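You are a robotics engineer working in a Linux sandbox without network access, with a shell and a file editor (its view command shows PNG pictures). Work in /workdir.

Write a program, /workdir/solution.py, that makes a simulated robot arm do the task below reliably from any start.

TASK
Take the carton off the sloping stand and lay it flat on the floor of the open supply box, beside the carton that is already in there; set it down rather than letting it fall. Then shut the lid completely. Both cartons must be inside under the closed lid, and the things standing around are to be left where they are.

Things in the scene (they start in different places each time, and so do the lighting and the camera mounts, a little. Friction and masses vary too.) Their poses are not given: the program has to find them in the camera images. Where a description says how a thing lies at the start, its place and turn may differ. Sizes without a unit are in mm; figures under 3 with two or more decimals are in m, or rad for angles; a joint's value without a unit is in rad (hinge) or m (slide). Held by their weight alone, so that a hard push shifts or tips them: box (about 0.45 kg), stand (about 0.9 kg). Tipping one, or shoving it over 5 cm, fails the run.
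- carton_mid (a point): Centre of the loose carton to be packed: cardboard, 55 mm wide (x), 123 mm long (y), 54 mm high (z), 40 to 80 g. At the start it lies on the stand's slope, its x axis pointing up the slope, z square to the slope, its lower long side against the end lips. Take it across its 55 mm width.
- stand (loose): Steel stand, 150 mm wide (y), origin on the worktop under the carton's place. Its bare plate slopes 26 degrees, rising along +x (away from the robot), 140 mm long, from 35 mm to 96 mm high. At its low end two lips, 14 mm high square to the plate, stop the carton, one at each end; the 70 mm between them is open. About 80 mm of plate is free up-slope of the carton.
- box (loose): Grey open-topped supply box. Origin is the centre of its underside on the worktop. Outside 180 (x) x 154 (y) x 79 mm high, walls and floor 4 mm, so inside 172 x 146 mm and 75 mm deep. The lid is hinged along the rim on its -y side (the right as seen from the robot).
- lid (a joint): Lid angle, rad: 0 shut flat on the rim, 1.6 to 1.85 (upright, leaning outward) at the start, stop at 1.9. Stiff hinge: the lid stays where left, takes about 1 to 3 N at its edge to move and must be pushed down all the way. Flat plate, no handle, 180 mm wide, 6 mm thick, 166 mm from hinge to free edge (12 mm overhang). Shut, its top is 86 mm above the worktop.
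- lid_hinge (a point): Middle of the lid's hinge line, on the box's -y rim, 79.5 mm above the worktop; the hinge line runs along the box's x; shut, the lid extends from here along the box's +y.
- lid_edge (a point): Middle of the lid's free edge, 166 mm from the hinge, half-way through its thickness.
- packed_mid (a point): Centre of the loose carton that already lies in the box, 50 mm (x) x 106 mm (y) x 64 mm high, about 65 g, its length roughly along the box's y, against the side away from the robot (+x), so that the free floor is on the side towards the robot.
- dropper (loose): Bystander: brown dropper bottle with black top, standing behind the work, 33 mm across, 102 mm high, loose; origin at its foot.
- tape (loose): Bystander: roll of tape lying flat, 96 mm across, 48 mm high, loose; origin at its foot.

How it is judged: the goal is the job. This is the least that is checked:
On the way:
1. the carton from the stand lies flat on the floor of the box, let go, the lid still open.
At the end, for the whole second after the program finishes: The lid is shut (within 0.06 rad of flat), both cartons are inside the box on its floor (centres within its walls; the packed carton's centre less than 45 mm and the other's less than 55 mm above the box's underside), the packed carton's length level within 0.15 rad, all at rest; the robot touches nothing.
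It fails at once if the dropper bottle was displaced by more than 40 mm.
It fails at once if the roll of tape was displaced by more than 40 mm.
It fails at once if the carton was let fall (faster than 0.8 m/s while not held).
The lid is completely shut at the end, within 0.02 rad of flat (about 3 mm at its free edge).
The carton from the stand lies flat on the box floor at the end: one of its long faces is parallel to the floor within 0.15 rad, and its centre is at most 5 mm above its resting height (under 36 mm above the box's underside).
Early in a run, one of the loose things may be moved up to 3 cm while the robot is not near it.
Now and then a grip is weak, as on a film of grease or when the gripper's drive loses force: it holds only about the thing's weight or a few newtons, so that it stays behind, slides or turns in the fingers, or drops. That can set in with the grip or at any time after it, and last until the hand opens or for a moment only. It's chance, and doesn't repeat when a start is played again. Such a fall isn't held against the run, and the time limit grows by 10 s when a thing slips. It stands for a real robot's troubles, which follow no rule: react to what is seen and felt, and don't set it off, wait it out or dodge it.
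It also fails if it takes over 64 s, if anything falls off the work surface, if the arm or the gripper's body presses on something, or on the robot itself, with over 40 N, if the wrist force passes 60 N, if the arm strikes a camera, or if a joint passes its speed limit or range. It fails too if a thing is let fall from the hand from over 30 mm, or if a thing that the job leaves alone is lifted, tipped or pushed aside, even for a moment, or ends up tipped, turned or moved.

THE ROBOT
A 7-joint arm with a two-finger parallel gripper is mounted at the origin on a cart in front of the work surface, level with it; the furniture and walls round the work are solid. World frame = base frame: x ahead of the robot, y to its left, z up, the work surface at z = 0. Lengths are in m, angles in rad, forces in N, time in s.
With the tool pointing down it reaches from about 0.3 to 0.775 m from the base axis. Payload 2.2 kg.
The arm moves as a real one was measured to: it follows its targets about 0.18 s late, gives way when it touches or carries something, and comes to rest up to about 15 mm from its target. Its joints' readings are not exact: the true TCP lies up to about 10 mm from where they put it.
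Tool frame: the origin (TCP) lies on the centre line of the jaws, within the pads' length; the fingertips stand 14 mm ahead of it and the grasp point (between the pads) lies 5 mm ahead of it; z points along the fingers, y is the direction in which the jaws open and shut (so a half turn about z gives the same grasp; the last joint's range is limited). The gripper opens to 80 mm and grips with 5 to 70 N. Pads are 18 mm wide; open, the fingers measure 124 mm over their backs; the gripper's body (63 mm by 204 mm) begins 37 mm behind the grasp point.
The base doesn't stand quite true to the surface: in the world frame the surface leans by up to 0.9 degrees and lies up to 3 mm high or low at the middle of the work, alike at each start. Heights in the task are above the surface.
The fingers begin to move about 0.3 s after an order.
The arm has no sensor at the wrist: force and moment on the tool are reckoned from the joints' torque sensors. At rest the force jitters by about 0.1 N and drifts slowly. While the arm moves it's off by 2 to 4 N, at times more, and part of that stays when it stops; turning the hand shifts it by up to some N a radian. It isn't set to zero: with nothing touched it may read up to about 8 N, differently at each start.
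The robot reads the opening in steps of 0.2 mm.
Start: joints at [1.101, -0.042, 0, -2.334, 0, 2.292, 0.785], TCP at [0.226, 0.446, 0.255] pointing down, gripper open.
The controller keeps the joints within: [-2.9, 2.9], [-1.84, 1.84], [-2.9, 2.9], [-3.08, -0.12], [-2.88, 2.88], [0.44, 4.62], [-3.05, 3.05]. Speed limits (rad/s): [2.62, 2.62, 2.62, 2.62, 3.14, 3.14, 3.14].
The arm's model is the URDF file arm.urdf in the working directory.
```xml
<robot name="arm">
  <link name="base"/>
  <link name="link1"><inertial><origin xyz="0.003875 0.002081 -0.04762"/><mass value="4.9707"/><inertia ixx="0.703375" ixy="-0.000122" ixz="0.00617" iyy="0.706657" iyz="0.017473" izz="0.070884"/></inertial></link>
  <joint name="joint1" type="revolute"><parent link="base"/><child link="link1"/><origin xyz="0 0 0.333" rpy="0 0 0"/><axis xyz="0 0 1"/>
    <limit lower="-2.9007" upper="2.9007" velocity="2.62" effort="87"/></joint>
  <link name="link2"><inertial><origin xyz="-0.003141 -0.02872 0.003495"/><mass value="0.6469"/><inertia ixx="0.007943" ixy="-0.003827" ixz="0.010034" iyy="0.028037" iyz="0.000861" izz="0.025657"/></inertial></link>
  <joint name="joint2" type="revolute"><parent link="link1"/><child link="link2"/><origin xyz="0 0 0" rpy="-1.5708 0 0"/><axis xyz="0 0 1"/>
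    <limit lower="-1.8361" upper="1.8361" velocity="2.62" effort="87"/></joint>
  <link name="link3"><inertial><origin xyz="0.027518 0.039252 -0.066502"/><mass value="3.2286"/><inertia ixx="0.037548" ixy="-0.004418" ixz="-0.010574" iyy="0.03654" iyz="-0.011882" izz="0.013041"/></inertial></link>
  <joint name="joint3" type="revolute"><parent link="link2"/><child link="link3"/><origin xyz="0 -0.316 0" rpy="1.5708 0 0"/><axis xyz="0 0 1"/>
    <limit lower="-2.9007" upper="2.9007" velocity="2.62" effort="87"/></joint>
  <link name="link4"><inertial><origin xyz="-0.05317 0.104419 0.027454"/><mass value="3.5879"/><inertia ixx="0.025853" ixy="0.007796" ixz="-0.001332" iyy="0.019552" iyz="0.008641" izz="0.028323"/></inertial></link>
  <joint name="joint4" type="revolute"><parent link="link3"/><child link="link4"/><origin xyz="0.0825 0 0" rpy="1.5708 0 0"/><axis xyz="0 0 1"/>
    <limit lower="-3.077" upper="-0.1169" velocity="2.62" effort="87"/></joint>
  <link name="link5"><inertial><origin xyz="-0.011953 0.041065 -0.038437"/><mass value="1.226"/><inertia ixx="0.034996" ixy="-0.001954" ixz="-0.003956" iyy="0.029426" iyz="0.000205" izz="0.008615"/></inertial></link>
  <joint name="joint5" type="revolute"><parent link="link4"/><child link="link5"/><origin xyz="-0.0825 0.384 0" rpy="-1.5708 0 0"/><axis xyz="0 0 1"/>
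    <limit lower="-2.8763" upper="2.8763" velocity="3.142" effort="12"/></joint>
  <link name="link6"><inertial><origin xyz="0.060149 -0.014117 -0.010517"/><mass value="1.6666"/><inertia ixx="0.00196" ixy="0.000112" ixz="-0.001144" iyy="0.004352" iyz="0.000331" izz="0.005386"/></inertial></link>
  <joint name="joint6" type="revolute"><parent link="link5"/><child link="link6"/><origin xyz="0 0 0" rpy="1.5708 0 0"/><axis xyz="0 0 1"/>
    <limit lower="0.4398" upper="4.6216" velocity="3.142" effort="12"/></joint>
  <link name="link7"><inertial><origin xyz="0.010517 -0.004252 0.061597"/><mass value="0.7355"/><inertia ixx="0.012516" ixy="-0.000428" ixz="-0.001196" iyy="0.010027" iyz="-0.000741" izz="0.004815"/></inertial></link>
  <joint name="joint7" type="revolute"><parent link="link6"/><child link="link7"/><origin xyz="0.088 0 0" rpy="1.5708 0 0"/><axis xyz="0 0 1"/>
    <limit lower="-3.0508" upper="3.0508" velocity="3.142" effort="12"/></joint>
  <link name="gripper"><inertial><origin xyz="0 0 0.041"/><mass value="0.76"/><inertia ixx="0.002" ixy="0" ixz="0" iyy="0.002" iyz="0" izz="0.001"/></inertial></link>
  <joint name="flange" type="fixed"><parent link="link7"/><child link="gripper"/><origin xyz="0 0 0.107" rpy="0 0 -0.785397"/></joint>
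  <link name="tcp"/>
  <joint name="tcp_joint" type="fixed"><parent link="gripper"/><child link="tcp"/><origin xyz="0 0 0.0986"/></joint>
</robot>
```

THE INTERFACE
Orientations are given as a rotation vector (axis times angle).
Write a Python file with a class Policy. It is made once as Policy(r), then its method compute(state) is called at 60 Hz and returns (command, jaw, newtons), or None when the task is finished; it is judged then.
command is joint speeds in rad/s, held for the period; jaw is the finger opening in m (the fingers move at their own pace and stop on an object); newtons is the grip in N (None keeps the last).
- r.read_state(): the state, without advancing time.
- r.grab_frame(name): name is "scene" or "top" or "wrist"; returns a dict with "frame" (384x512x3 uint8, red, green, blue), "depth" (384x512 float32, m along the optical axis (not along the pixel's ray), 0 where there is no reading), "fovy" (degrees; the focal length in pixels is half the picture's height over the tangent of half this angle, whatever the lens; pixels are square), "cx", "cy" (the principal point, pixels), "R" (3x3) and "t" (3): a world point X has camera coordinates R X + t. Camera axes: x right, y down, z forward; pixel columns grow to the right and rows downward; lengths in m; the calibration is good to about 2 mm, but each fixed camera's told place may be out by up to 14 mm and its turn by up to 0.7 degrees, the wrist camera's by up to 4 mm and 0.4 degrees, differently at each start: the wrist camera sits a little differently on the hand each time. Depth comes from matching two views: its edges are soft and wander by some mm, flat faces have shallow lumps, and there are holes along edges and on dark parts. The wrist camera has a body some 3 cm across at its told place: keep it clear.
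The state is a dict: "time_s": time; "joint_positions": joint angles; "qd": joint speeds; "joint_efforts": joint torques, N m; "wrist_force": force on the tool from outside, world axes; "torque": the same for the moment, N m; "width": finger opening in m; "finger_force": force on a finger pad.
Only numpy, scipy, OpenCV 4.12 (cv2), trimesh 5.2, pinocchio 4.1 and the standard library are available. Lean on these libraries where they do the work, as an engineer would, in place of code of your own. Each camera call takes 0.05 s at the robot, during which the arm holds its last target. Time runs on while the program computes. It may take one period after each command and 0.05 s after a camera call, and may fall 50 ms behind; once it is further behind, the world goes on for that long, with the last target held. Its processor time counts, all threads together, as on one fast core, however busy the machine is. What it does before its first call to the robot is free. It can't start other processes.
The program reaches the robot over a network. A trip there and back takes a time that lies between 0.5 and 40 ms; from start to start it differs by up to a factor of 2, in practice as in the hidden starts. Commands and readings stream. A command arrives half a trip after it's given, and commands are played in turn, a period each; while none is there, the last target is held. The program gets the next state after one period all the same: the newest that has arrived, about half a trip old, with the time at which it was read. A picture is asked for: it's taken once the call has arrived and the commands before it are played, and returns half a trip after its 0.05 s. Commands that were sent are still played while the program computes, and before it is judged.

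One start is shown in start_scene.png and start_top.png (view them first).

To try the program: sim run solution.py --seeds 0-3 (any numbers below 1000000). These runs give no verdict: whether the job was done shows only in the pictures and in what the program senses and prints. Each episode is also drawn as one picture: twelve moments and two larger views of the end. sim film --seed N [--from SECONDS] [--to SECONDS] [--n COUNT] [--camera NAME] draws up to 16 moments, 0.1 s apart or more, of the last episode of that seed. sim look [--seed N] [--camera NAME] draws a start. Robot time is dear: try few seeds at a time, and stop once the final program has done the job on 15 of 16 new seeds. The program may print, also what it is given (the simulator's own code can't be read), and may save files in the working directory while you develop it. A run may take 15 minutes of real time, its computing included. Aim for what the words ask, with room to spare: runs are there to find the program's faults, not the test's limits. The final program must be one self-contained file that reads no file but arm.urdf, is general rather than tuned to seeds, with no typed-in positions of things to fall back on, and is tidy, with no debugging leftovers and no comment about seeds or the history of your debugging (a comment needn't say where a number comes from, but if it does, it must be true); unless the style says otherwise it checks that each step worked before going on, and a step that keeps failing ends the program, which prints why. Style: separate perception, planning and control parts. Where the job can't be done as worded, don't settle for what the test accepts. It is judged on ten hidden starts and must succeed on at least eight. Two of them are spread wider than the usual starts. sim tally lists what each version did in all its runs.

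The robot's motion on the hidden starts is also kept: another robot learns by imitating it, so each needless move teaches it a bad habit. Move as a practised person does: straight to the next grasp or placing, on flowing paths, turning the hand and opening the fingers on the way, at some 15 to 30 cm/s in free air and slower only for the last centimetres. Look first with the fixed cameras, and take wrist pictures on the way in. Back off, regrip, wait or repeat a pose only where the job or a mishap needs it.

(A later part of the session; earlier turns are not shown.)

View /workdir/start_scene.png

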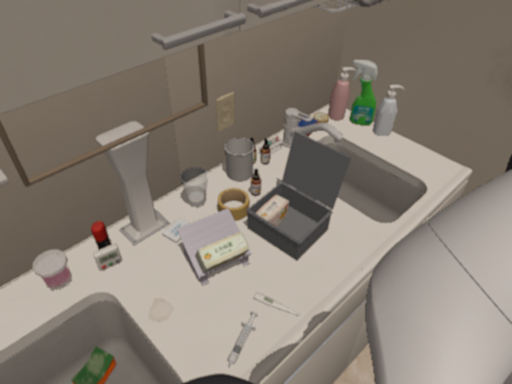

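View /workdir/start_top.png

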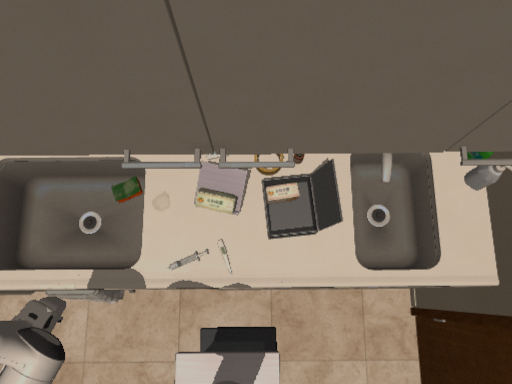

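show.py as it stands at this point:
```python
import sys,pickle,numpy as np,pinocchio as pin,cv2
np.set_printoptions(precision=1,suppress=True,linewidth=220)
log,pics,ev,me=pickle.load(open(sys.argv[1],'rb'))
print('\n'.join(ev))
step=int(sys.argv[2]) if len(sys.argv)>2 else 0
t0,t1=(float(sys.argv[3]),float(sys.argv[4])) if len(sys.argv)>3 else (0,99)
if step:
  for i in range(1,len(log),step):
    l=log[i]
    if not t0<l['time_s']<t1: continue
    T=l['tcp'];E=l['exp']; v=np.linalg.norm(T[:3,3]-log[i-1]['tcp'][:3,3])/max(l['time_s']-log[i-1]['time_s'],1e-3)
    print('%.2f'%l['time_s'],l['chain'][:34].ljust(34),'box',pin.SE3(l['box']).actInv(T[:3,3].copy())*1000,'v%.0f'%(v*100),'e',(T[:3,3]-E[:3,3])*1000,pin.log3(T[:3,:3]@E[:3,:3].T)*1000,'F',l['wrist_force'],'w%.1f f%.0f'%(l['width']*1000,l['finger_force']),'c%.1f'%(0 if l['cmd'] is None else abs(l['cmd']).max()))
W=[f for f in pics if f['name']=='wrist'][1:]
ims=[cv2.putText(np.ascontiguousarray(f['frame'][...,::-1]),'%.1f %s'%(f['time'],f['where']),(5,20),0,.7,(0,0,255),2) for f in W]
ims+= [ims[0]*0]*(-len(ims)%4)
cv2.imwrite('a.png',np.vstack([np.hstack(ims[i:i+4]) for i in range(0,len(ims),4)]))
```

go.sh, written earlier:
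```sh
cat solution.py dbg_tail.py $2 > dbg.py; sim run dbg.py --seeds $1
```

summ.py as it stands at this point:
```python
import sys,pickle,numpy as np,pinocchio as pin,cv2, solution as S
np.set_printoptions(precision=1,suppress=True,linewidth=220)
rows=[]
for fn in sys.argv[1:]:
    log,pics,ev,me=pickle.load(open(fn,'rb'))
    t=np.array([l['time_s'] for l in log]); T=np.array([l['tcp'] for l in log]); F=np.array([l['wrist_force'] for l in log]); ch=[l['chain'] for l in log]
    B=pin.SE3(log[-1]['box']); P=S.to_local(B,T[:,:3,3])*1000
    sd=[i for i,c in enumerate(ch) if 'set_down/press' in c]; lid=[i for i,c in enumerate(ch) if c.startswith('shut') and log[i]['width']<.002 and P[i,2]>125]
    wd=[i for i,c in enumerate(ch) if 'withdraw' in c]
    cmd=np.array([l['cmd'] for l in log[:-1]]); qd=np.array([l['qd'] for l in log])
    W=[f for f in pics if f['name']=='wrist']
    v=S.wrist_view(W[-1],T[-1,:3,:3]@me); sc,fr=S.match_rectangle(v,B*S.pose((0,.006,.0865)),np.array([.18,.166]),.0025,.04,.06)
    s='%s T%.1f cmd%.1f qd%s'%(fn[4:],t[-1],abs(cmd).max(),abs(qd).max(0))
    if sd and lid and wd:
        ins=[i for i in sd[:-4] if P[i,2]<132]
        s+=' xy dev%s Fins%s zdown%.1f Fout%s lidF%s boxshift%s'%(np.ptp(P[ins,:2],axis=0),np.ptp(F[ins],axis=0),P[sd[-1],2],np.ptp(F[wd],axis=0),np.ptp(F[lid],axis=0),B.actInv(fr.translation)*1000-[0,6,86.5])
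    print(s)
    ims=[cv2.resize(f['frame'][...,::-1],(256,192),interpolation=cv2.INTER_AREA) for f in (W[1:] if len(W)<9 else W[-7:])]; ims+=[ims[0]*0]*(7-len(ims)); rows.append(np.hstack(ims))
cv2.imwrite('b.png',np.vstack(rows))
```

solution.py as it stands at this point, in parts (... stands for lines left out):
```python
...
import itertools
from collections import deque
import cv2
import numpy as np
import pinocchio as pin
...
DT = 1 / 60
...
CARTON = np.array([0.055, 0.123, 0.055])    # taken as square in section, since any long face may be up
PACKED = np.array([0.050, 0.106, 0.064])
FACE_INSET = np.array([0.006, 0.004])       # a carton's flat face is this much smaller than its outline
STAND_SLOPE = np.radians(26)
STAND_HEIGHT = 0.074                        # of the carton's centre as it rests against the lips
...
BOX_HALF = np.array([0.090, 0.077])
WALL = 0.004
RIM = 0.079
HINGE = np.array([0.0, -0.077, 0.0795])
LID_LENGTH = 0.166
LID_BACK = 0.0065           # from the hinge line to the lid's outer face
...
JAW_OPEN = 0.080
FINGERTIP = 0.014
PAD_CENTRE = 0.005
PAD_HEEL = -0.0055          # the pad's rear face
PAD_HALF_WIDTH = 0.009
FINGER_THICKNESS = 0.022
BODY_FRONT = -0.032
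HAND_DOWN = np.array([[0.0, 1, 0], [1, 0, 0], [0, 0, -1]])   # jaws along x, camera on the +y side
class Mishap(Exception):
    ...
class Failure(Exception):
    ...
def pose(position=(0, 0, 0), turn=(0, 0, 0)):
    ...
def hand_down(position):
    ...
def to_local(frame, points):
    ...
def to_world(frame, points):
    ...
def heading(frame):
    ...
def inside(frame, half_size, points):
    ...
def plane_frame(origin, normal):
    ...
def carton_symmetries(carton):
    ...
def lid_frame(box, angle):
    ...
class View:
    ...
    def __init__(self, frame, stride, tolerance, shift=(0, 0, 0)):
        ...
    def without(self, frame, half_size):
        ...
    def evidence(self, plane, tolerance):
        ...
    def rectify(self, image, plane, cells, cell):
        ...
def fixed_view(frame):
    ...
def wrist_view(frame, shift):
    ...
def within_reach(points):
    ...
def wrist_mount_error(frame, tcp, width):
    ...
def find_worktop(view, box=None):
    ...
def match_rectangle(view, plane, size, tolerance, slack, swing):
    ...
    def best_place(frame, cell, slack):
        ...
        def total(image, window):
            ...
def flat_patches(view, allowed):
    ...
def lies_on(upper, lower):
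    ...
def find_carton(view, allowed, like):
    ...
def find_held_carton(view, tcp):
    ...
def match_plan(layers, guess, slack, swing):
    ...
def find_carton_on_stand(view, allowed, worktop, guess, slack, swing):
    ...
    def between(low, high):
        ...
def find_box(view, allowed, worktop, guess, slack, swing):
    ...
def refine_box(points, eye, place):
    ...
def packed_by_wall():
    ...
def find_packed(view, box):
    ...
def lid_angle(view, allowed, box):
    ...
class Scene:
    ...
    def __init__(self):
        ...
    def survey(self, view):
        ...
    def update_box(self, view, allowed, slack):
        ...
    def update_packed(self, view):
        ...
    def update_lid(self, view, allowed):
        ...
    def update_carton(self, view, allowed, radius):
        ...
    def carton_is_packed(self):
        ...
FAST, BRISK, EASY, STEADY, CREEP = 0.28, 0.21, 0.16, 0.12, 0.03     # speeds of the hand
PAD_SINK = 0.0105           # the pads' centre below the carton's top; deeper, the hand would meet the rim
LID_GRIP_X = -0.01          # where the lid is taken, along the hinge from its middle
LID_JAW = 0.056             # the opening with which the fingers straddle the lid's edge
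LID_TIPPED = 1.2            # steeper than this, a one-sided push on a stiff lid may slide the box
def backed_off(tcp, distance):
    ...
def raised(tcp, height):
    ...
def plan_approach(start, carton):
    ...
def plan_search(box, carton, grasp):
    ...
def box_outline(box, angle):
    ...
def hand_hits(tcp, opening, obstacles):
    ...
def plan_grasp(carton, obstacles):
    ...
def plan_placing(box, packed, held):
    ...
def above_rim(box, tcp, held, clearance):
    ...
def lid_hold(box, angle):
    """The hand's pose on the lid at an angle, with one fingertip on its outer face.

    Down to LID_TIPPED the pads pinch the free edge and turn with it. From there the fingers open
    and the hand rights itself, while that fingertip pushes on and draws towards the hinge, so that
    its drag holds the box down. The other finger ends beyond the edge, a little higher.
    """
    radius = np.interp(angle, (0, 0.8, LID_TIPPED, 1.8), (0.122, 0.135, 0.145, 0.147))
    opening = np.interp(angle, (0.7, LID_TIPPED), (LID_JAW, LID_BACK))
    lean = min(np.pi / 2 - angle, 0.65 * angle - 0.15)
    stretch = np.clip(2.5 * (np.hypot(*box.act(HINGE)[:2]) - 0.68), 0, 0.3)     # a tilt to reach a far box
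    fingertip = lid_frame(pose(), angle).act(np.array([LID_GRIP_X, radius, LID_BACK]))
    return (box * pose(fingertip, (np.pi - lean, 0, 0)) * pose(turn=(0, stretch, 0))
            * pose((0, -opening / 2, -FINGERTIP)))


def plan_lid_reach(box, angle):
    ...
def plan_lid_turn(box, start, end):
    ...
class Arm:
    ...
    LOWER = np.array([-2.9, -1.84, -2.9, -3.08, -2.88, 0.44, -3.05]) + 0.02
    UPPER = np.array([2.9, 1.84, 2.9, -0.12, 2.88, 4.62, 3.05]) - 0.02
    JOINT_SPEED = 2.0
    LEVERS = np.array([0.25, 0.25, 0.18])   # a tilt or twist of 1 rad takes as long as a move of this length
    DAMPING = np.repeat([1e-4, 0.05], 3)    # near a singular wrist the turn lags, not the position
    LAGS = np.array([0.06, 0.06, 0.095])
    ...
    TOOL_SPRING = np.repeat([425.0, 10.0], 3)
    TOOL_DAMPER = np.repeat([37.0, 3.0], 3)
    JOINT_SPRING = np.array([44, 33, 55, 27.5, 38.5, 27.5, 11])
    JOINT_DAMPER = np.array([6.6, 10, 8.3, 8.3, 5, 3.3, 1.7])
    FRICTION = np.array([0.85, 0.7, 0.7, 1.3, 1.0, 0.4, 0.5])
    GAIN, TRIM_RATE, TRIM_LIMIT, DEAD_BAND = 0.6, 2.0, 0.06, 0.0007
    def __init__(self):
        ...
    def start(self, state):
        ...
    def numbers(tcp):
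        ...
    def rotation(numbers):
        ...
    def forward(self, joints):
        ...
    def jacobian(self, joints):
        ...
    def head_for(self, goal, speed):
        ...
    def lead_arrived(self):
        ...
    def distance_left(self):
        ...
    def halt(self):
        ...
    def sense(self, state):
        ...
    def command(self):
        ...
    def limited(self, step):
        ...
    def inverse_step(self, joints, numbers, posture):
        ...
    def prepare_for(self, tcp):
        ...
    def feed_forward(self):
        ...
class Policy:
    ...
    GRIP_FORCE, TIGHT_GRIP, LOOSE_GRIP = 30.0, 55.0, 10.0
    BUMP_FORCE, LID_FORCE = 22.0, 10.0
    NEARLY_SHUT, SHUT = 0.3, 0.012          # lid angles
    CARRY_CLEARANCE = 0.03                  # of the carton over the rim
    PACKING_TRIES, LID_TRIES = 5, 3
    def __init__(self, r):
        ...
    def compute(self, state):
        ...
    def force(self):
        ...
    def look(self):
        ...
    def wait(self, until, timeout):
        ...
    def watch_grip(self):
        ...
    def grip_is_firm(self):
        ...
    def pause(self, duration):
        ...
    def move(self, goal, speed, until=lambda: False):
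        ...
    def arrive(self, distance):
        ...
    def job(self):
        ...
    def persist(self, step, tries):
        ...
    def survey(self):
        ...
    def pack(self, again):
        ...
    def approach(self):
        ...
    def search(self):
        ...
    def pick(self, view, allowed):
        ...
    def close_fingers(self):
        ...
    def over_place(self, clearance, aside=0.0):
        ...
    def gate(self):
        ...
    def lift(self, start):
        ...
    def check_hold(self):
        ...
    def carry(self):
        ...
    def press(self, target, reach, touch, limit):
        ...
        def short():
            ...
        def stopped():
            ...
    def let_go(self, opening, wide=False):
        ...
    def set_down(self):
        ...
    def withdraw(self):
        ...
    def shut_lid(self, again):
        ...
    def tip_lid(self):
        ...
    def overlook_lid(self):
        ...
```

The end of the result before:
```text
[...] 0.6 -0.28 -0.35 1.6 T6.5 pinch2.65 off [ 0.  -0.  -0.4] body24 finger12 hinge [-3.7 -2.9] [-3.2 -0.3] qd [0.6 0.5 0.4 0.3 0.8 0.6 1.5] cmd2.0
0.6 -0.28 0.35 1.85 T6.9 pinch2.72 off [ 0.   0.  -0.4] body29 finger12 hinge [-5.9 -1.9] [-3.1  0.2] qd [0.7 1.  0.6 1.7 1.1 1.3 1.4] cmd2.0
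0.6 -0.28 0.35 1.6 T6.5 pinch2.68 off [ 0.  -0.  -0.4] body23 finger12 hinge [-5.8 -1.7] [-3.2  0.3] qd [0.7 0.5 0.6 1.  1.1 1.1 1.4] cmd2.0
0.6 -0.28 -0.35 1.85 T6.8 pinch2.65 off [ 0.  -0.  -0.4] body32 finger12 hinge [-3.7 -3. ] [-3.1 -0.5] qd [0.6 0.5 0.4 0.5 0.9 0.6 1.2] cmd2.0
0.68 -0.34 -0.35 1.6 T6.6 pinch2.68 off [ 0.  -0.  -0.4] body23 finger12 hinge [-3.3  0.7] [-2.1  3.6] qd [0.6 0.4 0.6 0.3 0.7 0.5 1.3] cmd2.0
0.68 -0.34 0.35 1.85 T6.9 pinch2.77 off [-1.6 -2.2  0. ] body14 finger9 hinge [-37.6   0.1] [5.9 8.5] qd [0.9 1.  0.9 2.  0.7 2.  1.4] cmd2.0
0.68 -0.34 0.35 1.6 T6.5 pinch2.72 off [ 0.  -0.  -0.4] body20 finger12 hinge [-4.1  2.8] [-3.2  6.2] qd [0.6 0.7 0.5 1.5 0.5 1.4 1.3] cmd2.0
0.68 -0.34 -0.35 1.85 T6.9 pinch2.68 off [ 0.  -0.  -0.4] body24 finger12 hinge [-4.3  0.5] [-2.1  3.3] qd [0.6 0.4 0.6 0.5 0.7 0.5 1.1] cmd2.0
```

```bash
cd /workdir && sed -i 's/np.clip(2.5 \* (np.hypot(\*box.act(HINGE)\[:2\]) - 0.68), 0, 0.3)     #/np.clip(3 * (np.hypot(*box.act(HINGE)[:2]) - 0.67), 0, 0.3)     #/' solution.py && python offl.py | grep -E "^0.6" | grep "0.35 1.85"; mv d/r_* old/; bash go.sh 102; python summ.py d/r_*; python show.py d/r_* 4 8.3 20 | cut -c1-190
```

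```text
0.65 -0.13 0.35 1.85 T6.9 pinch2.70 off [ 0.  -0.  -0.4] body29 finger12 hinge [-5.4 -1.6] [-3.2  0.3] qd [0.7 0.6 0.5 1.  1.1 1.  1.3] cmd2.0
0.65 -0.13 -0.35 1.85 T6.8 pinch2.63 off [ 0.  -0.  -0.4] body32 finger12 hinge [-3.2 -3.2] [-2.8 -0.5] qd [0.5 0.5 0.3 0.3 0.9 0.6 1.1] cmd2.0
0.65 -0.3 0.35 1.85 T6.9 pinch2.77 off [-0.2 -0.3 -0.3] body20 finger12 hinge [-9.8 -0.5] [6.5 5.6] qd [1.  1.1 0.9 2.  0.9 2.  1.4] cmd2.0
0.65 -0.3 -0.35 1.85 T6.8 pinch2.67 off [ 0.  -0.  -0.4] body26 finger12 hinge [-3.8 -1.2] [-2.5  1.5] qd [0.7 0.4 0.5 0.4 0.9 0.5 1.1] cmd2.0
0.6 -0.28 0.35 1.85 T6.9 pinch2.72 off [ 0.  -0.  -0.4] body27 finger12 hinge [-5.6 -1.1] [-3.4  1. ] qd [0.7 0.9 0.7 1.5 1.1 1.3 1.3] cmd2.0
0.6 -0.28 -0.35 1.85 T6.8 pinch2.65 off [ 0.  -0.  -0.4] body32 finger12 hinge [-3.7 -3. ] [-3.1 -0.5] qd [0.6 0.5 0.4 0.5 0.9 0.6 1.2] cmd2.0
0.68 -0.34 0.35 1.85 T6.9 pinch2.77 off [-1.6 -2.2  0. ] body14 finger9 hinge [-37.6   0.1] [5.9 8.5] qd [0.9 1.  0.9 2.  0.7 2.  1.4] cmd2.0
0.68 -0.34 -0.35 1.85 T6.9 pinch2.70 off [ 0.  -0.  -0.4] body21 finger12 hinge [-5.   2.8] [-1.2  5.8] qd [0.7 0.4 0.7 0.4 0.8 0.5 1. ] cmd2.0
seed 102: ran (15.32 s, 0.12 s of it while the program computed)
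  peaks (forces smoothed over 0.04 s; joint_speed as a share of its limit): {'wrist_N': 12.07, 'joint_speed': 0.46}
  printed:
    d/r_20413_2855.pkl mount [-2.2  0.8 -3.6] lid -0.005219601990286413
seed 102 drawn, picture: /workdir/pics/film_47_102.png
1 run
20413_2855.pkl T13.9 cmd2.0 qd[0.8 0.7 0.6 0.7 1.3 0.8 1.4]
0.00 survey cpu645 tcp[226.5 446.1 255.5] C[572.5 100.2  74. ][  -0.  -453.8   60. ] B[ 467.1 -170.3   -0. ][ 0.  -0.  29.4] P[49.  0. 36.][ 0. -0.  0.] lid1.845 HNone
1.88 approach cpu162 tcp[467.1 153.  209.4] C[584.4 102.5  84.1][  14.9 -515.8   37.4] B[ 475.4 -169.2   10.1][ 0.  -0.  29.4] P[49.  0. 36.][ 0. -0.  0.] lid1.845 HNone
2.42 pick cpu76 tcp[533.9 100.  171.2] C[583.9  99.7  83.6][  11.5 -507.5   36. ] B[ 475.4 -169.2   10.1][ 0.  -0.  29.4] P[49.  0. 36.][ 0. -0.  0.] lid1.845 HNone
4.06 check_hold cpu78 tcp[565.1  99.1 130.3] C[583.9  99.7  83.6][  11.5 -507.5   36. ] B[ 475.4 -169.2   10.1][ 0.  -0.  29.4] P[49.  0. 36.][ 0. -0.  0.] lid1.845 H[-1.3  0.  25. ][3135.9 
5.35 carry cpu138 tcp[465.  -85.4 169. ] C[583.9  99.7  83.6][  11.5 -507.5   36. ] B[ 480.3 -176.4   10.6][-13.5 -14.   31.4] P[49.  0. 36.][ 0. -0.  0.] lid1.845 H[-1.3  0.  25. ][3136.5  
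6.03 carry cpu95 tcp[ 447.2 -152.5  168.7] C[583.9  99.7  83.6][  11.5 -507.5   36. ] B[ 479.6 -178.1   10.1][-17.2 -12.5  28.1] P[48.4 10.  36. ][ 0.  -0.  34.7] lid1.845 H[-1.3  0.  25. ][
8.66 withdraw cpu74 tcp[ 445.4 -173.4  177. ] C[ 450.3 -178.5   41.8][-11.  -51.1  26.6] B[ 480.1 -179.3   10.1][-19.6 -11.7  30.5] P[48.4 10.  36. ][ 0.  -0.  34.7] lid1.845 HNone
13.90 shut_lid cpu50 tcp[ 466.1 -106.3  167.9] C[ 450.3 -178.5   41.8][-11.  -51.1  26.6] B[ 480.1 -179.3   10.1][-19.6 -11.7  30.5] P[48.4 10.  36. ][ 0.  -0.  34.7] lid-0.005 HNone
8.36 pack/withdraw/move/wait            box [-29.1   1.4  87.3] v21 e [ 1.4 -0.3  0.6] [ -1.3 -10.5  -5.4] F [ 3.3 -1.8 -1.8] w60.8 f0 c0.9
8.43 pack/withdraw/move/wait            box [-29.7   1.6 103.1] v25 e [ 0.5 -0.2  2.2] [  0.2 -10.3 -17.2] F [ 2.3 -2.  -1.8] w60.8 f0 c1.1
8.49 pack/withdraw/move/wait            box [-30.3   1.8 121.1] v28 e [-0.3 -0.2  4.1] [  1.6  -9.5 -29.4] F [ 1.6 -2.2 -1.4] w60.8 f0 c0.7
8.56 pack/withdraw/move/wait            box [-30.9   2.  139.9] v28 e [-1.1 -0.3  5.5] [  2.7  -7.2 -37. ] F [ 1.5 -1.1 -1.6] w60.8 f0 c0.7
8.62 pack/withdraw/move/wait            box [-31.7   2.6 158.4] v27 e [-2.1 -0.1  6. ] [  3.2  -4.3 -38.7] F [ 1.6 -2.  -0.9] w60.8 f0 c0.7
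8.75 shut_lid/move/wait                 box [-32.5   4.4 191.4] v25 e [-2.4  0.4  7.1] [  3.1  -1.6 -37.5] F [ 1.8 -0.9  0.1] w60.8 f0 c0.6
8.82 shut_lid/move/wait                 box [-32.2   4.9 206.3] v20 e [-1.9  0.6  6.2] [  2.   -2.9 -28.9] F [ 1.6 -1.1  0.4] w60.8 f0 c0.7
8.88 shut_lid/move/wait                 box [-31.9   5.1 218.4] v18 e [-1.5  0.8  3.9] [  1.3  -3.2 -16.3] F [ 0.  -0.4 -0.3] w60.8 f0 c1.1
8.95 shut_lid/move/wait                 box [-31.5   4.  230. ] v17 e [-1.1  0.5  1.5] [  0.4  -1.7 -10.3] F [ 1.  -1.1  0.4] w60.8 f0 c1.5
9.02 shut_lid/move/wait                 box [-31.3   0.8 240.4] v16 e [-1.2  0.2 -0.6] [  4.    2.7 -19.2] F [ 1.2  0.8 -0.2] w60.8 f0 c1.5
9.08 shut_lid/move/wait                 box [-30.7  -5.4 248.5] v16 e [-1.5 -0.6 -2.3] [ 12.3   8.4 -40.9] F [ 2.   0.3 -0.5] w58.1 f0 c1.3
9.15 shut_lid/move/wait                 box [-29.5 -14.5 254.9] v18 e [-1.6 -1.8 -3.2] [ 21.5  13.  -66.8] F [ 2.7  0.4 -0.4] w56.6 f0 c1.1
9.22 shut_lid/move/wait                 box [-27.2 -25.7 260.1] v19 e [-0.9 -3.3 -3.4] [ 27.1  15.  -85.5] F [ 1.7 -0.4 -0.7] w56.1 f0 c1.0
9.28 shut_lid/move/wait                 box [-24.4 -37.7 264.3] v20 e [ 0.1 -4.5 -3.3] [ 27.5  15.2 -91.4] F [ 2.3 -0.8  0.4] w56.1 f0 c1.0
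9.35 shut_lid/move/wait                 box [-21.6 -49.6 267.9] v19 e [ 0.9 -5.1 -3.3] [ 24.3  15.2 -86.4] F [ 2.2 -0.7  0.1] w55.9 f0 c1.1
9.42 shut_lid/move/wait                 box [-19.  -60.9 271.1] v18 e [ 1.4 -4.7 -3.4] [ 20.1  15.6 -75.6] F [ 1.2 -0.5 -1.4] w55.9 f0 c1.2
9.48 shut_lid/move/wait                 box [-16.8 -71.7 273.9] v17 e [ 1.5 -3.8 -3.6] [ 16.5  16.4 -64. ] F [ 1.5 -1.  -0.8] w55.9 f0 c1.1
9.55 shut_lid/move/wait                 box [-14.9 -82.4 276.8] v17 e [ 1.3 -2.6 -3.6] [ 14.2  17.7 -56.5] F [ 1.6  0.2 -0.2] w55.9 f0 c0.5
9.62 shut_lid/move/wait                 box [-13.2 -93.3 279.6] v17 e [ 1.1 -1.8 -3.2] [ 13.2  19.6 -54.4] F [ 1.4 -0.8 -0.7] w55.9 f0 c0.4
9.68 shut_lid/move/wait                 box [ -11.7 -104.   281.4] v16 e [ 0.9 -1.4 -2.4] [ 11.4  20.9 -50.3] F [1.6 0.  1.1] w55.9 f0 c0.8
9.75 shut_lid/tip_lid/move/wait         box [ -10.4 -114.   281.4] v14 e [ 1.  -1.6 -1.3] [  6.   18.5 -33.7] F [ 2.2 -0.5  1.4] w55.9 f0 c1.3
9.82 shut_lid/tip_lid/move/wait         box [  -9.4 -122.1  279. ] v11 e [ 1.2 -1.8 -0.2] [-3.2 12.4 -7.3] F [ 1.9 -1.2  2. ] w55.9 f0 c0.9
9.88 shut_lid/tip_lid/wait              box [  -8.9 -126.7  274.7] v9 e [ 1.4 -1.2  0.9] [-11.6   3.6  23.9] F [ 1.1 -0.4  1.5] w55.9 f0 c0.3
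9.95 shut_lid/tip_lid/wait              box [  -8.4 -128.6  268.7] v10 e [ 1.6 -0.5  1.7] [-19.9  -6.7  47.3] F [ 2.  -0.2  1.4] w55.9 f0 c0.5
10.02 shut_lid/tip_lid/wait              box [  -8.7 -128.   261.6] v11 e [1.2 0.6 2.1] [-24.  -13.5  52.8] F [ 1.6 -0.7  1. ] w55.9 f0 c0.1
10.08 shut_lid/tip_lid/wait              box [  -9.8 -126.1  254. ] v12 e [-0.   1.7  1.8] [-23.2 -16.5  48.6] F [ 2.3 -0.4  0.1] w53.3 f0 c0.1
10.15 shut_lid/tip_lid/wait              box [ -11.2 -124.2  247. ] v10 e [-1.4  2.4  1.3] [-19.8 -16.3  40.4] F [ 2.1 -0.2 -0.7] w47.5 f0 c0.3
10.22 shut_lid/tip_lid/wait              box [ -12.4 -123.   241.5] v7 e [-2.6  2.4  0.7] [-16.1 -14.2  32.6] F [ 1.7 -1.2 -0.2] w41.1 f0 c0.5
10.28 shut_lid/tip_lid/wait              box [ -12.9 -122.6  238.1] v4 e [-3.   2.   0.6] [-12.8 -10.7  27.7] F [ 1.5 -1.5  0.6] w34.5 f0 c0.1
10.35 shut_lid/tip_lid/wait              box [ -12.8 -122.7  236.1] v3 e [-2.9  1.5  0.5] [-10.8  -7.3  25.1] F [ 1.5 -0.9  0.6] w27.8 f0 c0.0
10.42 shut_lid/tip_lid/wait              box [ -12.3 -123.   235. ] v2 e [-2.3  1.   0.3] [-9.6 -4.8 23.4] F [ 1.5 -0.8  0.5] w21.2 f0 c0.0
10.48 shut_lid/tip_lid/move/wait         box [ -11.5 -123.7  234.4] v2 e [-1.5  0.1  0.3] [-9.6 -3.8 21.6] F [ 1.5 -2.1 -0.4] w14.6 f1 c0.1
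10.55 shut_lid/tip_lid/move/wait         box [ -10.9 -124.2  233.6] v2 e [-0.9 -0.4 -0.2] [-9.4 -2.7 20.1] F [ 1.8 -2.  -0.5] w8.0 f1 c1.3
10.62 shut_lid/tip_lid/move/wait         box [ -10.2 -124.1  233.2] v1 e [-0.2 -0.5 -0.5] [-7.6 -2.2 16.8] F [ 1.7 -1.7  0.6] w5.7 f30 c0.7
10.68 shut_lid/tip_lid/move/wait         box [  -9.5 -123.3  233.3] v2 e [ 0.5 -0.4 -0.6] [-4.  -2.7 17.8] F [ 0.4 -2.9 -0.6] w5.7 f30 c0.9
10.75 shut_lid/tip_lid/move/wait         box [  -8.6 -121.7  233.7] v4 e [ 1.5 -0.9 -0.6] [-4.5 -3.6 21.5] F [ 0.8 -3.1 -0.7] w5.7 f30 c1.0
10.82 shut_lid/tip_lid/move/wait         box [  -7.8 -117.6  234.9] v8 e [ 2.3 -0.7 -0.1] [-9.5 -4.8 24.8] F [ 1.4 -3.1 -1.3] w5.7 f30 c0.9
10.88 shut_lid/tip_lid/move/wait         box [  -7.4 -110.9  236.8] v12 e [2.8 0.5 0.8] [-17.4  -7.   26.1] F [ 1.7 -2.4 -0.6] w5.7 f30 c0.9
10.95 shut_lid/tip_lid/move/wait         box [  -7.5 -102.3  238.8] v14 e [2.7 2.4 1.7] [-24.5 -10.   25.6] F [ 1.8 -2.2 -0.6] w5.7 f30 c1.0
11.02 shut_lid/tip_lid/move/wait         box [ -8.  -92.8 240.4] v14 e [2.2 4.4 2.5] [-27.8 -12.9  24.2] F [ 2.7 -1.6 -0.5] w5.7 f30 c1.1
11.08 shut_lid/tip_lid/move/wait         box [ -8.8 -83.8 241.4] v13 e [1.4 5.6 3. ] [-27.1 -14.5  21.4] F [ 2.8 -1.4  1.1] w5.7 f30 c1.1
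11.15 shut_lid/tip_lid/move/wait         box [ -9.6 -75.8 241.9] v11 e [0.7 5.5 3.3] [-23.9 -14.7  17.9] F [ 3.1 -1.6  2.1] w5.7 f30 c1.2
11.22 shut_lid/tip_lid/move/wait         box [-10.  -68.6 242. ] v10 e [0.3 4.5 3.6] [-19.6 -13.6  14.7] F [ 3.3 -1.5  3.2] w5.7 f30 c1.3
11.28 shut_lid/move/wait                 box [-10.  -61.8 241.8] v10 e [0.4 3.  4.1] [-15.9 -11.4  12.4] F [ 2.6 -1.2  4.1] w6.0 f30 c1.4
11.35 shut_lid/move/wait                 box [ -9.8 -54.9 241.3] v11 e [0.6 1.7 4.6] [-13.5  -8.   10.8] F [ 1.8 -1.1  5.4] w6.0 f31 c1.4
11.42 shut_lid/move/wait                 box [ -9.7 -47.5 240.4] v11 e [0.7 0.8 5.3] [-12.8  -4.4   9.2] F [ 0.1 -0.6  6.8] w6.0 f31 c1.5
11.48 shut_lid/move/wait                 box [ -9.5 -39.5 239.1] v13 e [0.8 0.5 6. ] [-13.5  -1.7   7.7] F [0.5 0.3 7.1] w6.0 f31 c1.4
11.55 shut_lid/move/wait                 box [ -9.  -30.7 236.8] v14 e [1.2 0.9 6.6] [-15.   -0.9   7.2] F [0.6 1.1 6.6] w6.0 f31 c1.2
11.62 shut_lid/move/wait                 box [ -8.4 -21.6 232.9] v15 e [1.8 1.2 6.4] [-17.8  -0.6   6.8] F [ 2.3 -0.8  2.3] w7.7 f1 c0.7
11.68 shut_lid/move/wait                 box [ -9.2 -13.9 226. ] v16 e [ 0.9 -0.1  4.2] [-21.5   2.1   4.3] F [ 3.3 -1.6  3.4] w12.8 f1 c0.5
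11.75 shut_lid/move/wait                 box [-10.7  -6.4 217.2] v18 e [-0.6 -2.1  0.8] [-23.1   6.3  -1.4] F [ 2.2 -1.7  3. ] w19.2 f1 c2.0
11.82 shut_lid/move/wait                 box [-12.    1.7 207.6] v19 e [-2.  -3.8 -2.4] [-19.5  10.5  -9.8] F [ 2.1 -2.4  1.8] w25.9 f1 c2.0
11.88 shut_lid/move/wait                 box [-12.2  10.6 198.8] v19 e [-2.2 -5.  -4.2] [-10.6  11.1 -15.9] F [ 1.6 -1.6  1.4] w32.5 f1 c1.2
11.95 shut_lid/move/wait                 box [-11.4  20.6 190.9] v19 e [-1.4 -5.1 -4.4] [  5.6   7.6 -21.7] F [ 1.5 -2.9  0.2] w39.1 f1 c1.0
12.02 shut_lid/move/wait                 box [-10.3  30.9 184. ] v18 e [-0.2 -4.3 -3.6] [ 21.4   4.1 -21.8] F [ 1.4 -2.3  1.7] w45.7 f1 c0.9
12.08 shut_lid/move/wait                 box [ -9.5  40.3 177.7] v16 e [ 0.6 -3.6 -2.1] [ 29.2   1.  -19. ] F [ 0.6 -2.7  2. ] w52.4 f1 c1.0
12.15 shut_lid/move/wait                 box [ -9.3  48.4 171.5] v15 e [ 0.8 -2.8 -0.8] [ 28.6  -0.5 -14.9] F [ 2.  -2.6  2.1] w55.0 f1 c1.2
12.22 shut_lid/move/wait                 box [ -9.6  55.4 164.7] v15 e [ 0.5 -1.8 -0. ] [ 23.6  -0.3 -10.4] F [ 2.4 -1.7  3. ] w55.7 f1 c1.3
12.28 shut_lid/move/wait                 box [ -9.9  61.4 157.3] v14 e [ 0.2 -0.6  0. ] [18.2  0.5 -6.8] F [ 2.3 -0.6  2.1] w55.9 f1 c1.4
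12.35 shut_lid/move/wait                 box [-10.1  66.1 149.3] v14 e [-0.   0.3 -0.4] [14.8  1.4 -4.9] F [ 1.  -2.   1.7] w55.9 f1 c1.3
12.42 shut_lid/move/wait                 box [-10.5  69.7 140.7] v14 e [-0.5  1.3 -1.4] [14.4  3.5 -4.4] F [ 1.7 -0.7  1.7] w55.9 f1 c1.1
12.48 shut_lid/wait                      box [-10.8  72.3 132.1] v13 e [-0.8  2.1 -2.6] [16.3  6.3 -3.9] F [1.4 0.2 2. ] w55.9 f1 c0.8
12.55 shut_lid/wait                      box [-10.8  73.4 124.7] v10 e [-0.8  2.4 -3.6] [18.8  8.8 -2.8] F [ 1.1 -0.1  1. ] w55.9 f1 c0.6
12.62 shut_lid/wait                      box [-10.5  73.2 119. ] v8 e [-0.4  2.  -4. ] [19.1  8.3 -1.2] F [1.3 0.5 0.9] w55.9 f0 c0.3
12.68 shut_lid/wait                      box [-10.2  72.  115.1] v5 e [-0.1  1.  -3.8] [17.2  7.7  1. ] F [1.9 0.1 1.9] w55.9 f0 c0.1
12.75 shut_lid/wait                      box [-10.   70.7 112.6] v4 e [ 0.1 -0.1 -2.9] [14.1  7.4  3.4] F [ 1.3 -0.6  1.8] w55.9 f1 c0.6
12.82 shut_lid/wait                      box [-10.   69.8 111.1] v2 e [ 0.1 -0.9 -1.7] [9.4 6.5 5.4] F [ 1.1 -0.4  2.3] w55.9 f1 c0.5
12.88 shut_lid/wait                      box [-10.1  69.4 110.1] v1 e [-0.1 -1.2 -0.5] [3.2 5.7 6.7] F [ 0.8 -0.2  1.9] w55.9 f1 c0.1
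12.95 shut_lid/wait                      box [-10.   69.4 109.2] v1 e [ 0.  -1.1  0.8] [-2.9  4.8  6.4] F [ 0.4 -0.5  2.1] w55.9 f1 c0.1
13.02 shut_lid/wait                      box [ -9.9  69.7 108. ] v2 e [ 0.1 -0.9  1.7] [-6.9  3.6  5.6] F [ 0.4 -1.3  2.2] w55.9 f0 c0.2
13.08 shut_lid/wait                      box [ -9.8  69.9 106.2] v3 e [ 0.2 -0.7  2. ] [-8.5  2.4  3.9] F [ 0.6 -1.2  2.1] w55.9 f1 c0.1
13.15 shut_lid/wait                      box [ -9.9  70.1 104. ] v4 e [ 0.1 -0.5  1.8] [-7.7  1.9  2.5] F [ 1.2 -1.4  2.4] w55.9 f1 c0.1
13.22 shut_lid/wait                      box [ -9.8  70.1 102. ] v1 e [ 0.3 -0.5  1.8] [-6.8  0.2  1.5] F [-5.8  1.1 18.4] w55.9 f10 c0.1
13.28 shut_lid/move/wait                 box [ -9.4  70.  102.2] v0 e [ 0.6 -0.6  4. ] [-6.1 -1.6 -0.5] F [-3.3  0.1 11.5] w55.9 f5 c0.2
13.35 shut_lid/move/wait                 box [ -9.4  70.  102.2] v0 e [ 0.6 -0.6  5.6] [-5.  -2.  -1.5] F [-3.6  0.2 12.2] w55.9 f6 c0.9
13.42 shut_lid/move/wait                 box [ -9.4  69.9 102.3] v0 e [ 0.7 -0.6  6.2] [-4.3 -2.5 -1.8] F [-2.6  0.2  9.5] w55.9 f4 c1.1
13.48 shut_lid/move/wait                 box [ -9.2  69.9 102.9] v1 e [ 0.8 -0.6  4.6] [-4.4 -3.4 -1.4] F [ 0.7 -0.6  0.6] w55.9 f0 c0.6
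13.55 shut_lid/move/wait                 box [ -8.8  70.  104.8] v4 e [ 1.  -0.3  1. ] [-5.3 -5.5 -0.3] F [ 0.5 -0.3 -0.8] w55.9 f0 c0.8
13.62 shut_lid/arrive/wait               box [ -8.7  70.4 110. ] v10 e [ 0.8  0.2 -2.9] [-5.5 -5.4  1.8] F [ 0.7 -0.  -2.1] w55.9 f0 c0.7
13.68 shut_lid/arrive/wait               box [ -9.2  70.8 118.6] v15 e [ 0.1  0.9 -5.6] [-4.5 -1.4  3.3] F [ 1.  -0.7 -1.8] w55.9 f0 c0.5
13.75 shut_lid/arrive/wait               box [-10.   71.  130.3] v19 e [-1.   1.3 -6.3] [-2.6  4.1  3.9] F [ 1.  -0.6 -2.1] w55.9 f0 c0.2
13.82 shut_lid/arrive/wait               box [-10.3  70.9 143.7] v20 e [-1.4  1.3 -4.8] [-0.7  8.   3.6] F [ 2.  -0.7 -0.3] w55.9 f0 c0.1
13.88 shut_lid/arrive/wait               box [-10.   70.4 156.5] v18 e [-1.1  1.  -1.8] [0.6 9.1 2.9] F [ 1.9 -0.4 -0.1] w55.9 f0 c0.2
```

```bash
cd /workdir && sed -i "s/ and log\[i\]\['width'\]<.002 and P\[i,2\]>125\]/ and P[i,2]>125]/" summ.py && python summ.py d/r_*; sim film --seed 102 --from 9.8 --to 14.6 --n 16
```

View /workdir/pics/film_47_102.png

```text
20413_2855.pkl T13.9 cmd2.0 qd[0.8 0.7 0.6 0.7 1.3 0.8 1.4] xy dev[2.  0.6] Fins[1.7 2.  2.8] zdown57.4 Fout[2.2 2.2 4.2] lidF[4.1 5.6 9.4] boxshift[-1.   0.3 -0. ]
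picture: /workdir/pics/part_3_102.png
```

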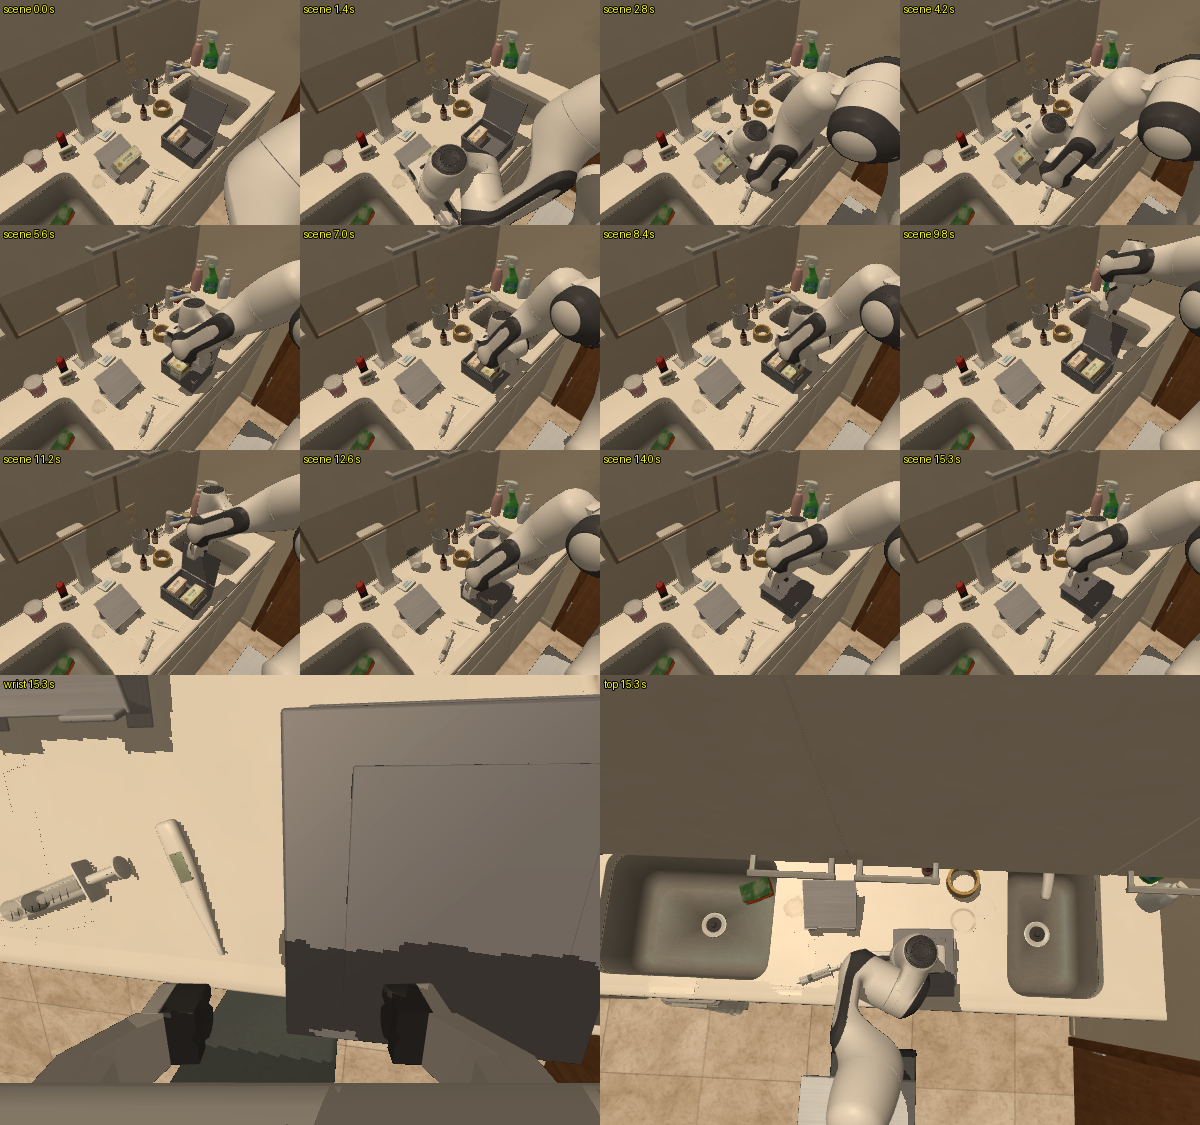

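```bash
cd /workdir && mv d/r_* old/; bash go.sh 2-3 | grep -v drawn; bash go.sh 6 | grep -v drawn; bash go.sh 10| grep -v drawn;  python summ.py d/r_*; for f in d/r_*; do python show.py $f | tail -1 | cut -c1-200; done
```

View /workdir/b.png

```text
seed 2: ran (19.37 s, 0.32 s of it while the program computed)
  peaks (forces smoothed over 0.04 s; joint_speed as a share of its limit): {'wrist_N': 10.38, 'joint_speed': 0.42}
  printed:
    4.3 s: the carton slipped out of the fingers
    d/r_20583_2936.pkl mount [ 2.4 -0.1 -0.6] lid -0.0037201342752609737
seed 3: ran (15.03 s, 0.07 s of it while the program computed)
  peaks (forces smoothed over 0.04 s; joint_speed as a share of its limit): {'wrist_N': 11.47, 'joint_speed': 0.38}
  printed:
    d/r_20539_2937.pkl mount [-0.9 -0.   1.3] lid -0.001851566712884778
2 run
seed 6: ran (14.76 s)
  peaks (forces smoothed over 0.04 s; joint_speed as a share of its limit): {'wrist_N': 9.89, 'joint_speed': 0.39}
  printed:
    d/r_20677_2984.pkl mount [-0.5 -1.1  2.3] lid 0.0004619140191322868
1 run
seed 10: ran (15.35 s)
  peaks (forces smoothed over 0.04 s; joint_speed as a share of its limit): {'wrist_N': 11.69, 'joint_speed': 0.52}
  printed:
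    d/r_20758_3006.pkl mount [ 2.   2.3 -2.2] lid -0.0020004534288549335
1 run
20539_2937.pkl T13.7 cmd2.0 qd[0.6 0.7 0.5 0.5 1.1 0.8 1.2] xy dev[1.6 1.5] Fins[1.6 2.3 2.4] zdown58.0 Fout[1.6 1.8 4.2] lidF[ 4.3  6.3 10.4] boxshift[0. 2. 0.]
20583_2936.pkl T18.0 cmd2.0 qd[0.6 0.7 0.6 0.4 1.2 0.7 1.3] xy dev[1.2 2.3] Fins[1.4 1.9 1.6] zdown57.1 Fout[2.1 2.  4.4] lidF[ 6.3  5.3 11.4] boxshift[-0.7 -0.3  0. ]
20677_2984.pkl T13.4 cmd2.0 qd[0.8 0.7 0.7 0.5 1.1 0.9 1.2] xy dev[1.1 1.2] Fins[2.3 2.1 2.3] zdown58.6 Fout[1.8 2.6 3.1] lidF[5.  8.1 9.4] boxshift[0.5 1.  0. ]
20758_3006.pkl T14.0 cmd2.0 qd[1.2 0.7 0.9 0.9 1.5 1.  1.6] xy dev[0.8 2.9] Fins[1.6 1.4 2.3] zdown59.2 Fout[2.1 1.3 3.7] lidF[ 4.   6.3 13.3] boxshift[ 0.3  3.7 -0. ]
13.67 shut_lid cpu32 tcp[534.9 -79.5 168.6] C[ 504.5 -147.3   40.7][  -8.3  -48.9 -181.3] B[ 532.7 -153.4    8.6][ -16.1   -9.5 -175.1] P[49. -3. 36.][ 0.  -0.  12.1] lid-0.002 HNone
18.02 shut_lid cpu55 tcp[ 507.7 -153.8  168.1] C[ 473.2 -219.2   41.6][ -11.   -58.9 -235.8] B[ 502.4 -227.7    9.9][ -18.3  -15.8 -230.1] P[46.2 -3.6 36. ][ 0.   0.  23.5] lid-0.004 HNone
13.41 shut_lid cpu32 tcp[523.8 -72.5 166.8] C[ 501.9 -142.9   40.4][-10.2 -45.2 -89.5] B[ 528.4 -146.2    8. ][-17.1  -8.9 -86.5] P[ 52.2 -19.3  36. ][-0.  -0.  39.3] lid0.000 HNone
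13.99 shut_lid cpu38 tcp[ 467.7 -178.5  169. ] C[ 459.2 -252.    41.5][-14.3 -43.7 161. ] B[ 489.6 -249.8    9.1][-22.5   0.3 169. ] P[47.9  2.  36. ][ 0.   0.  35.3] lid-0.002 HNone
```

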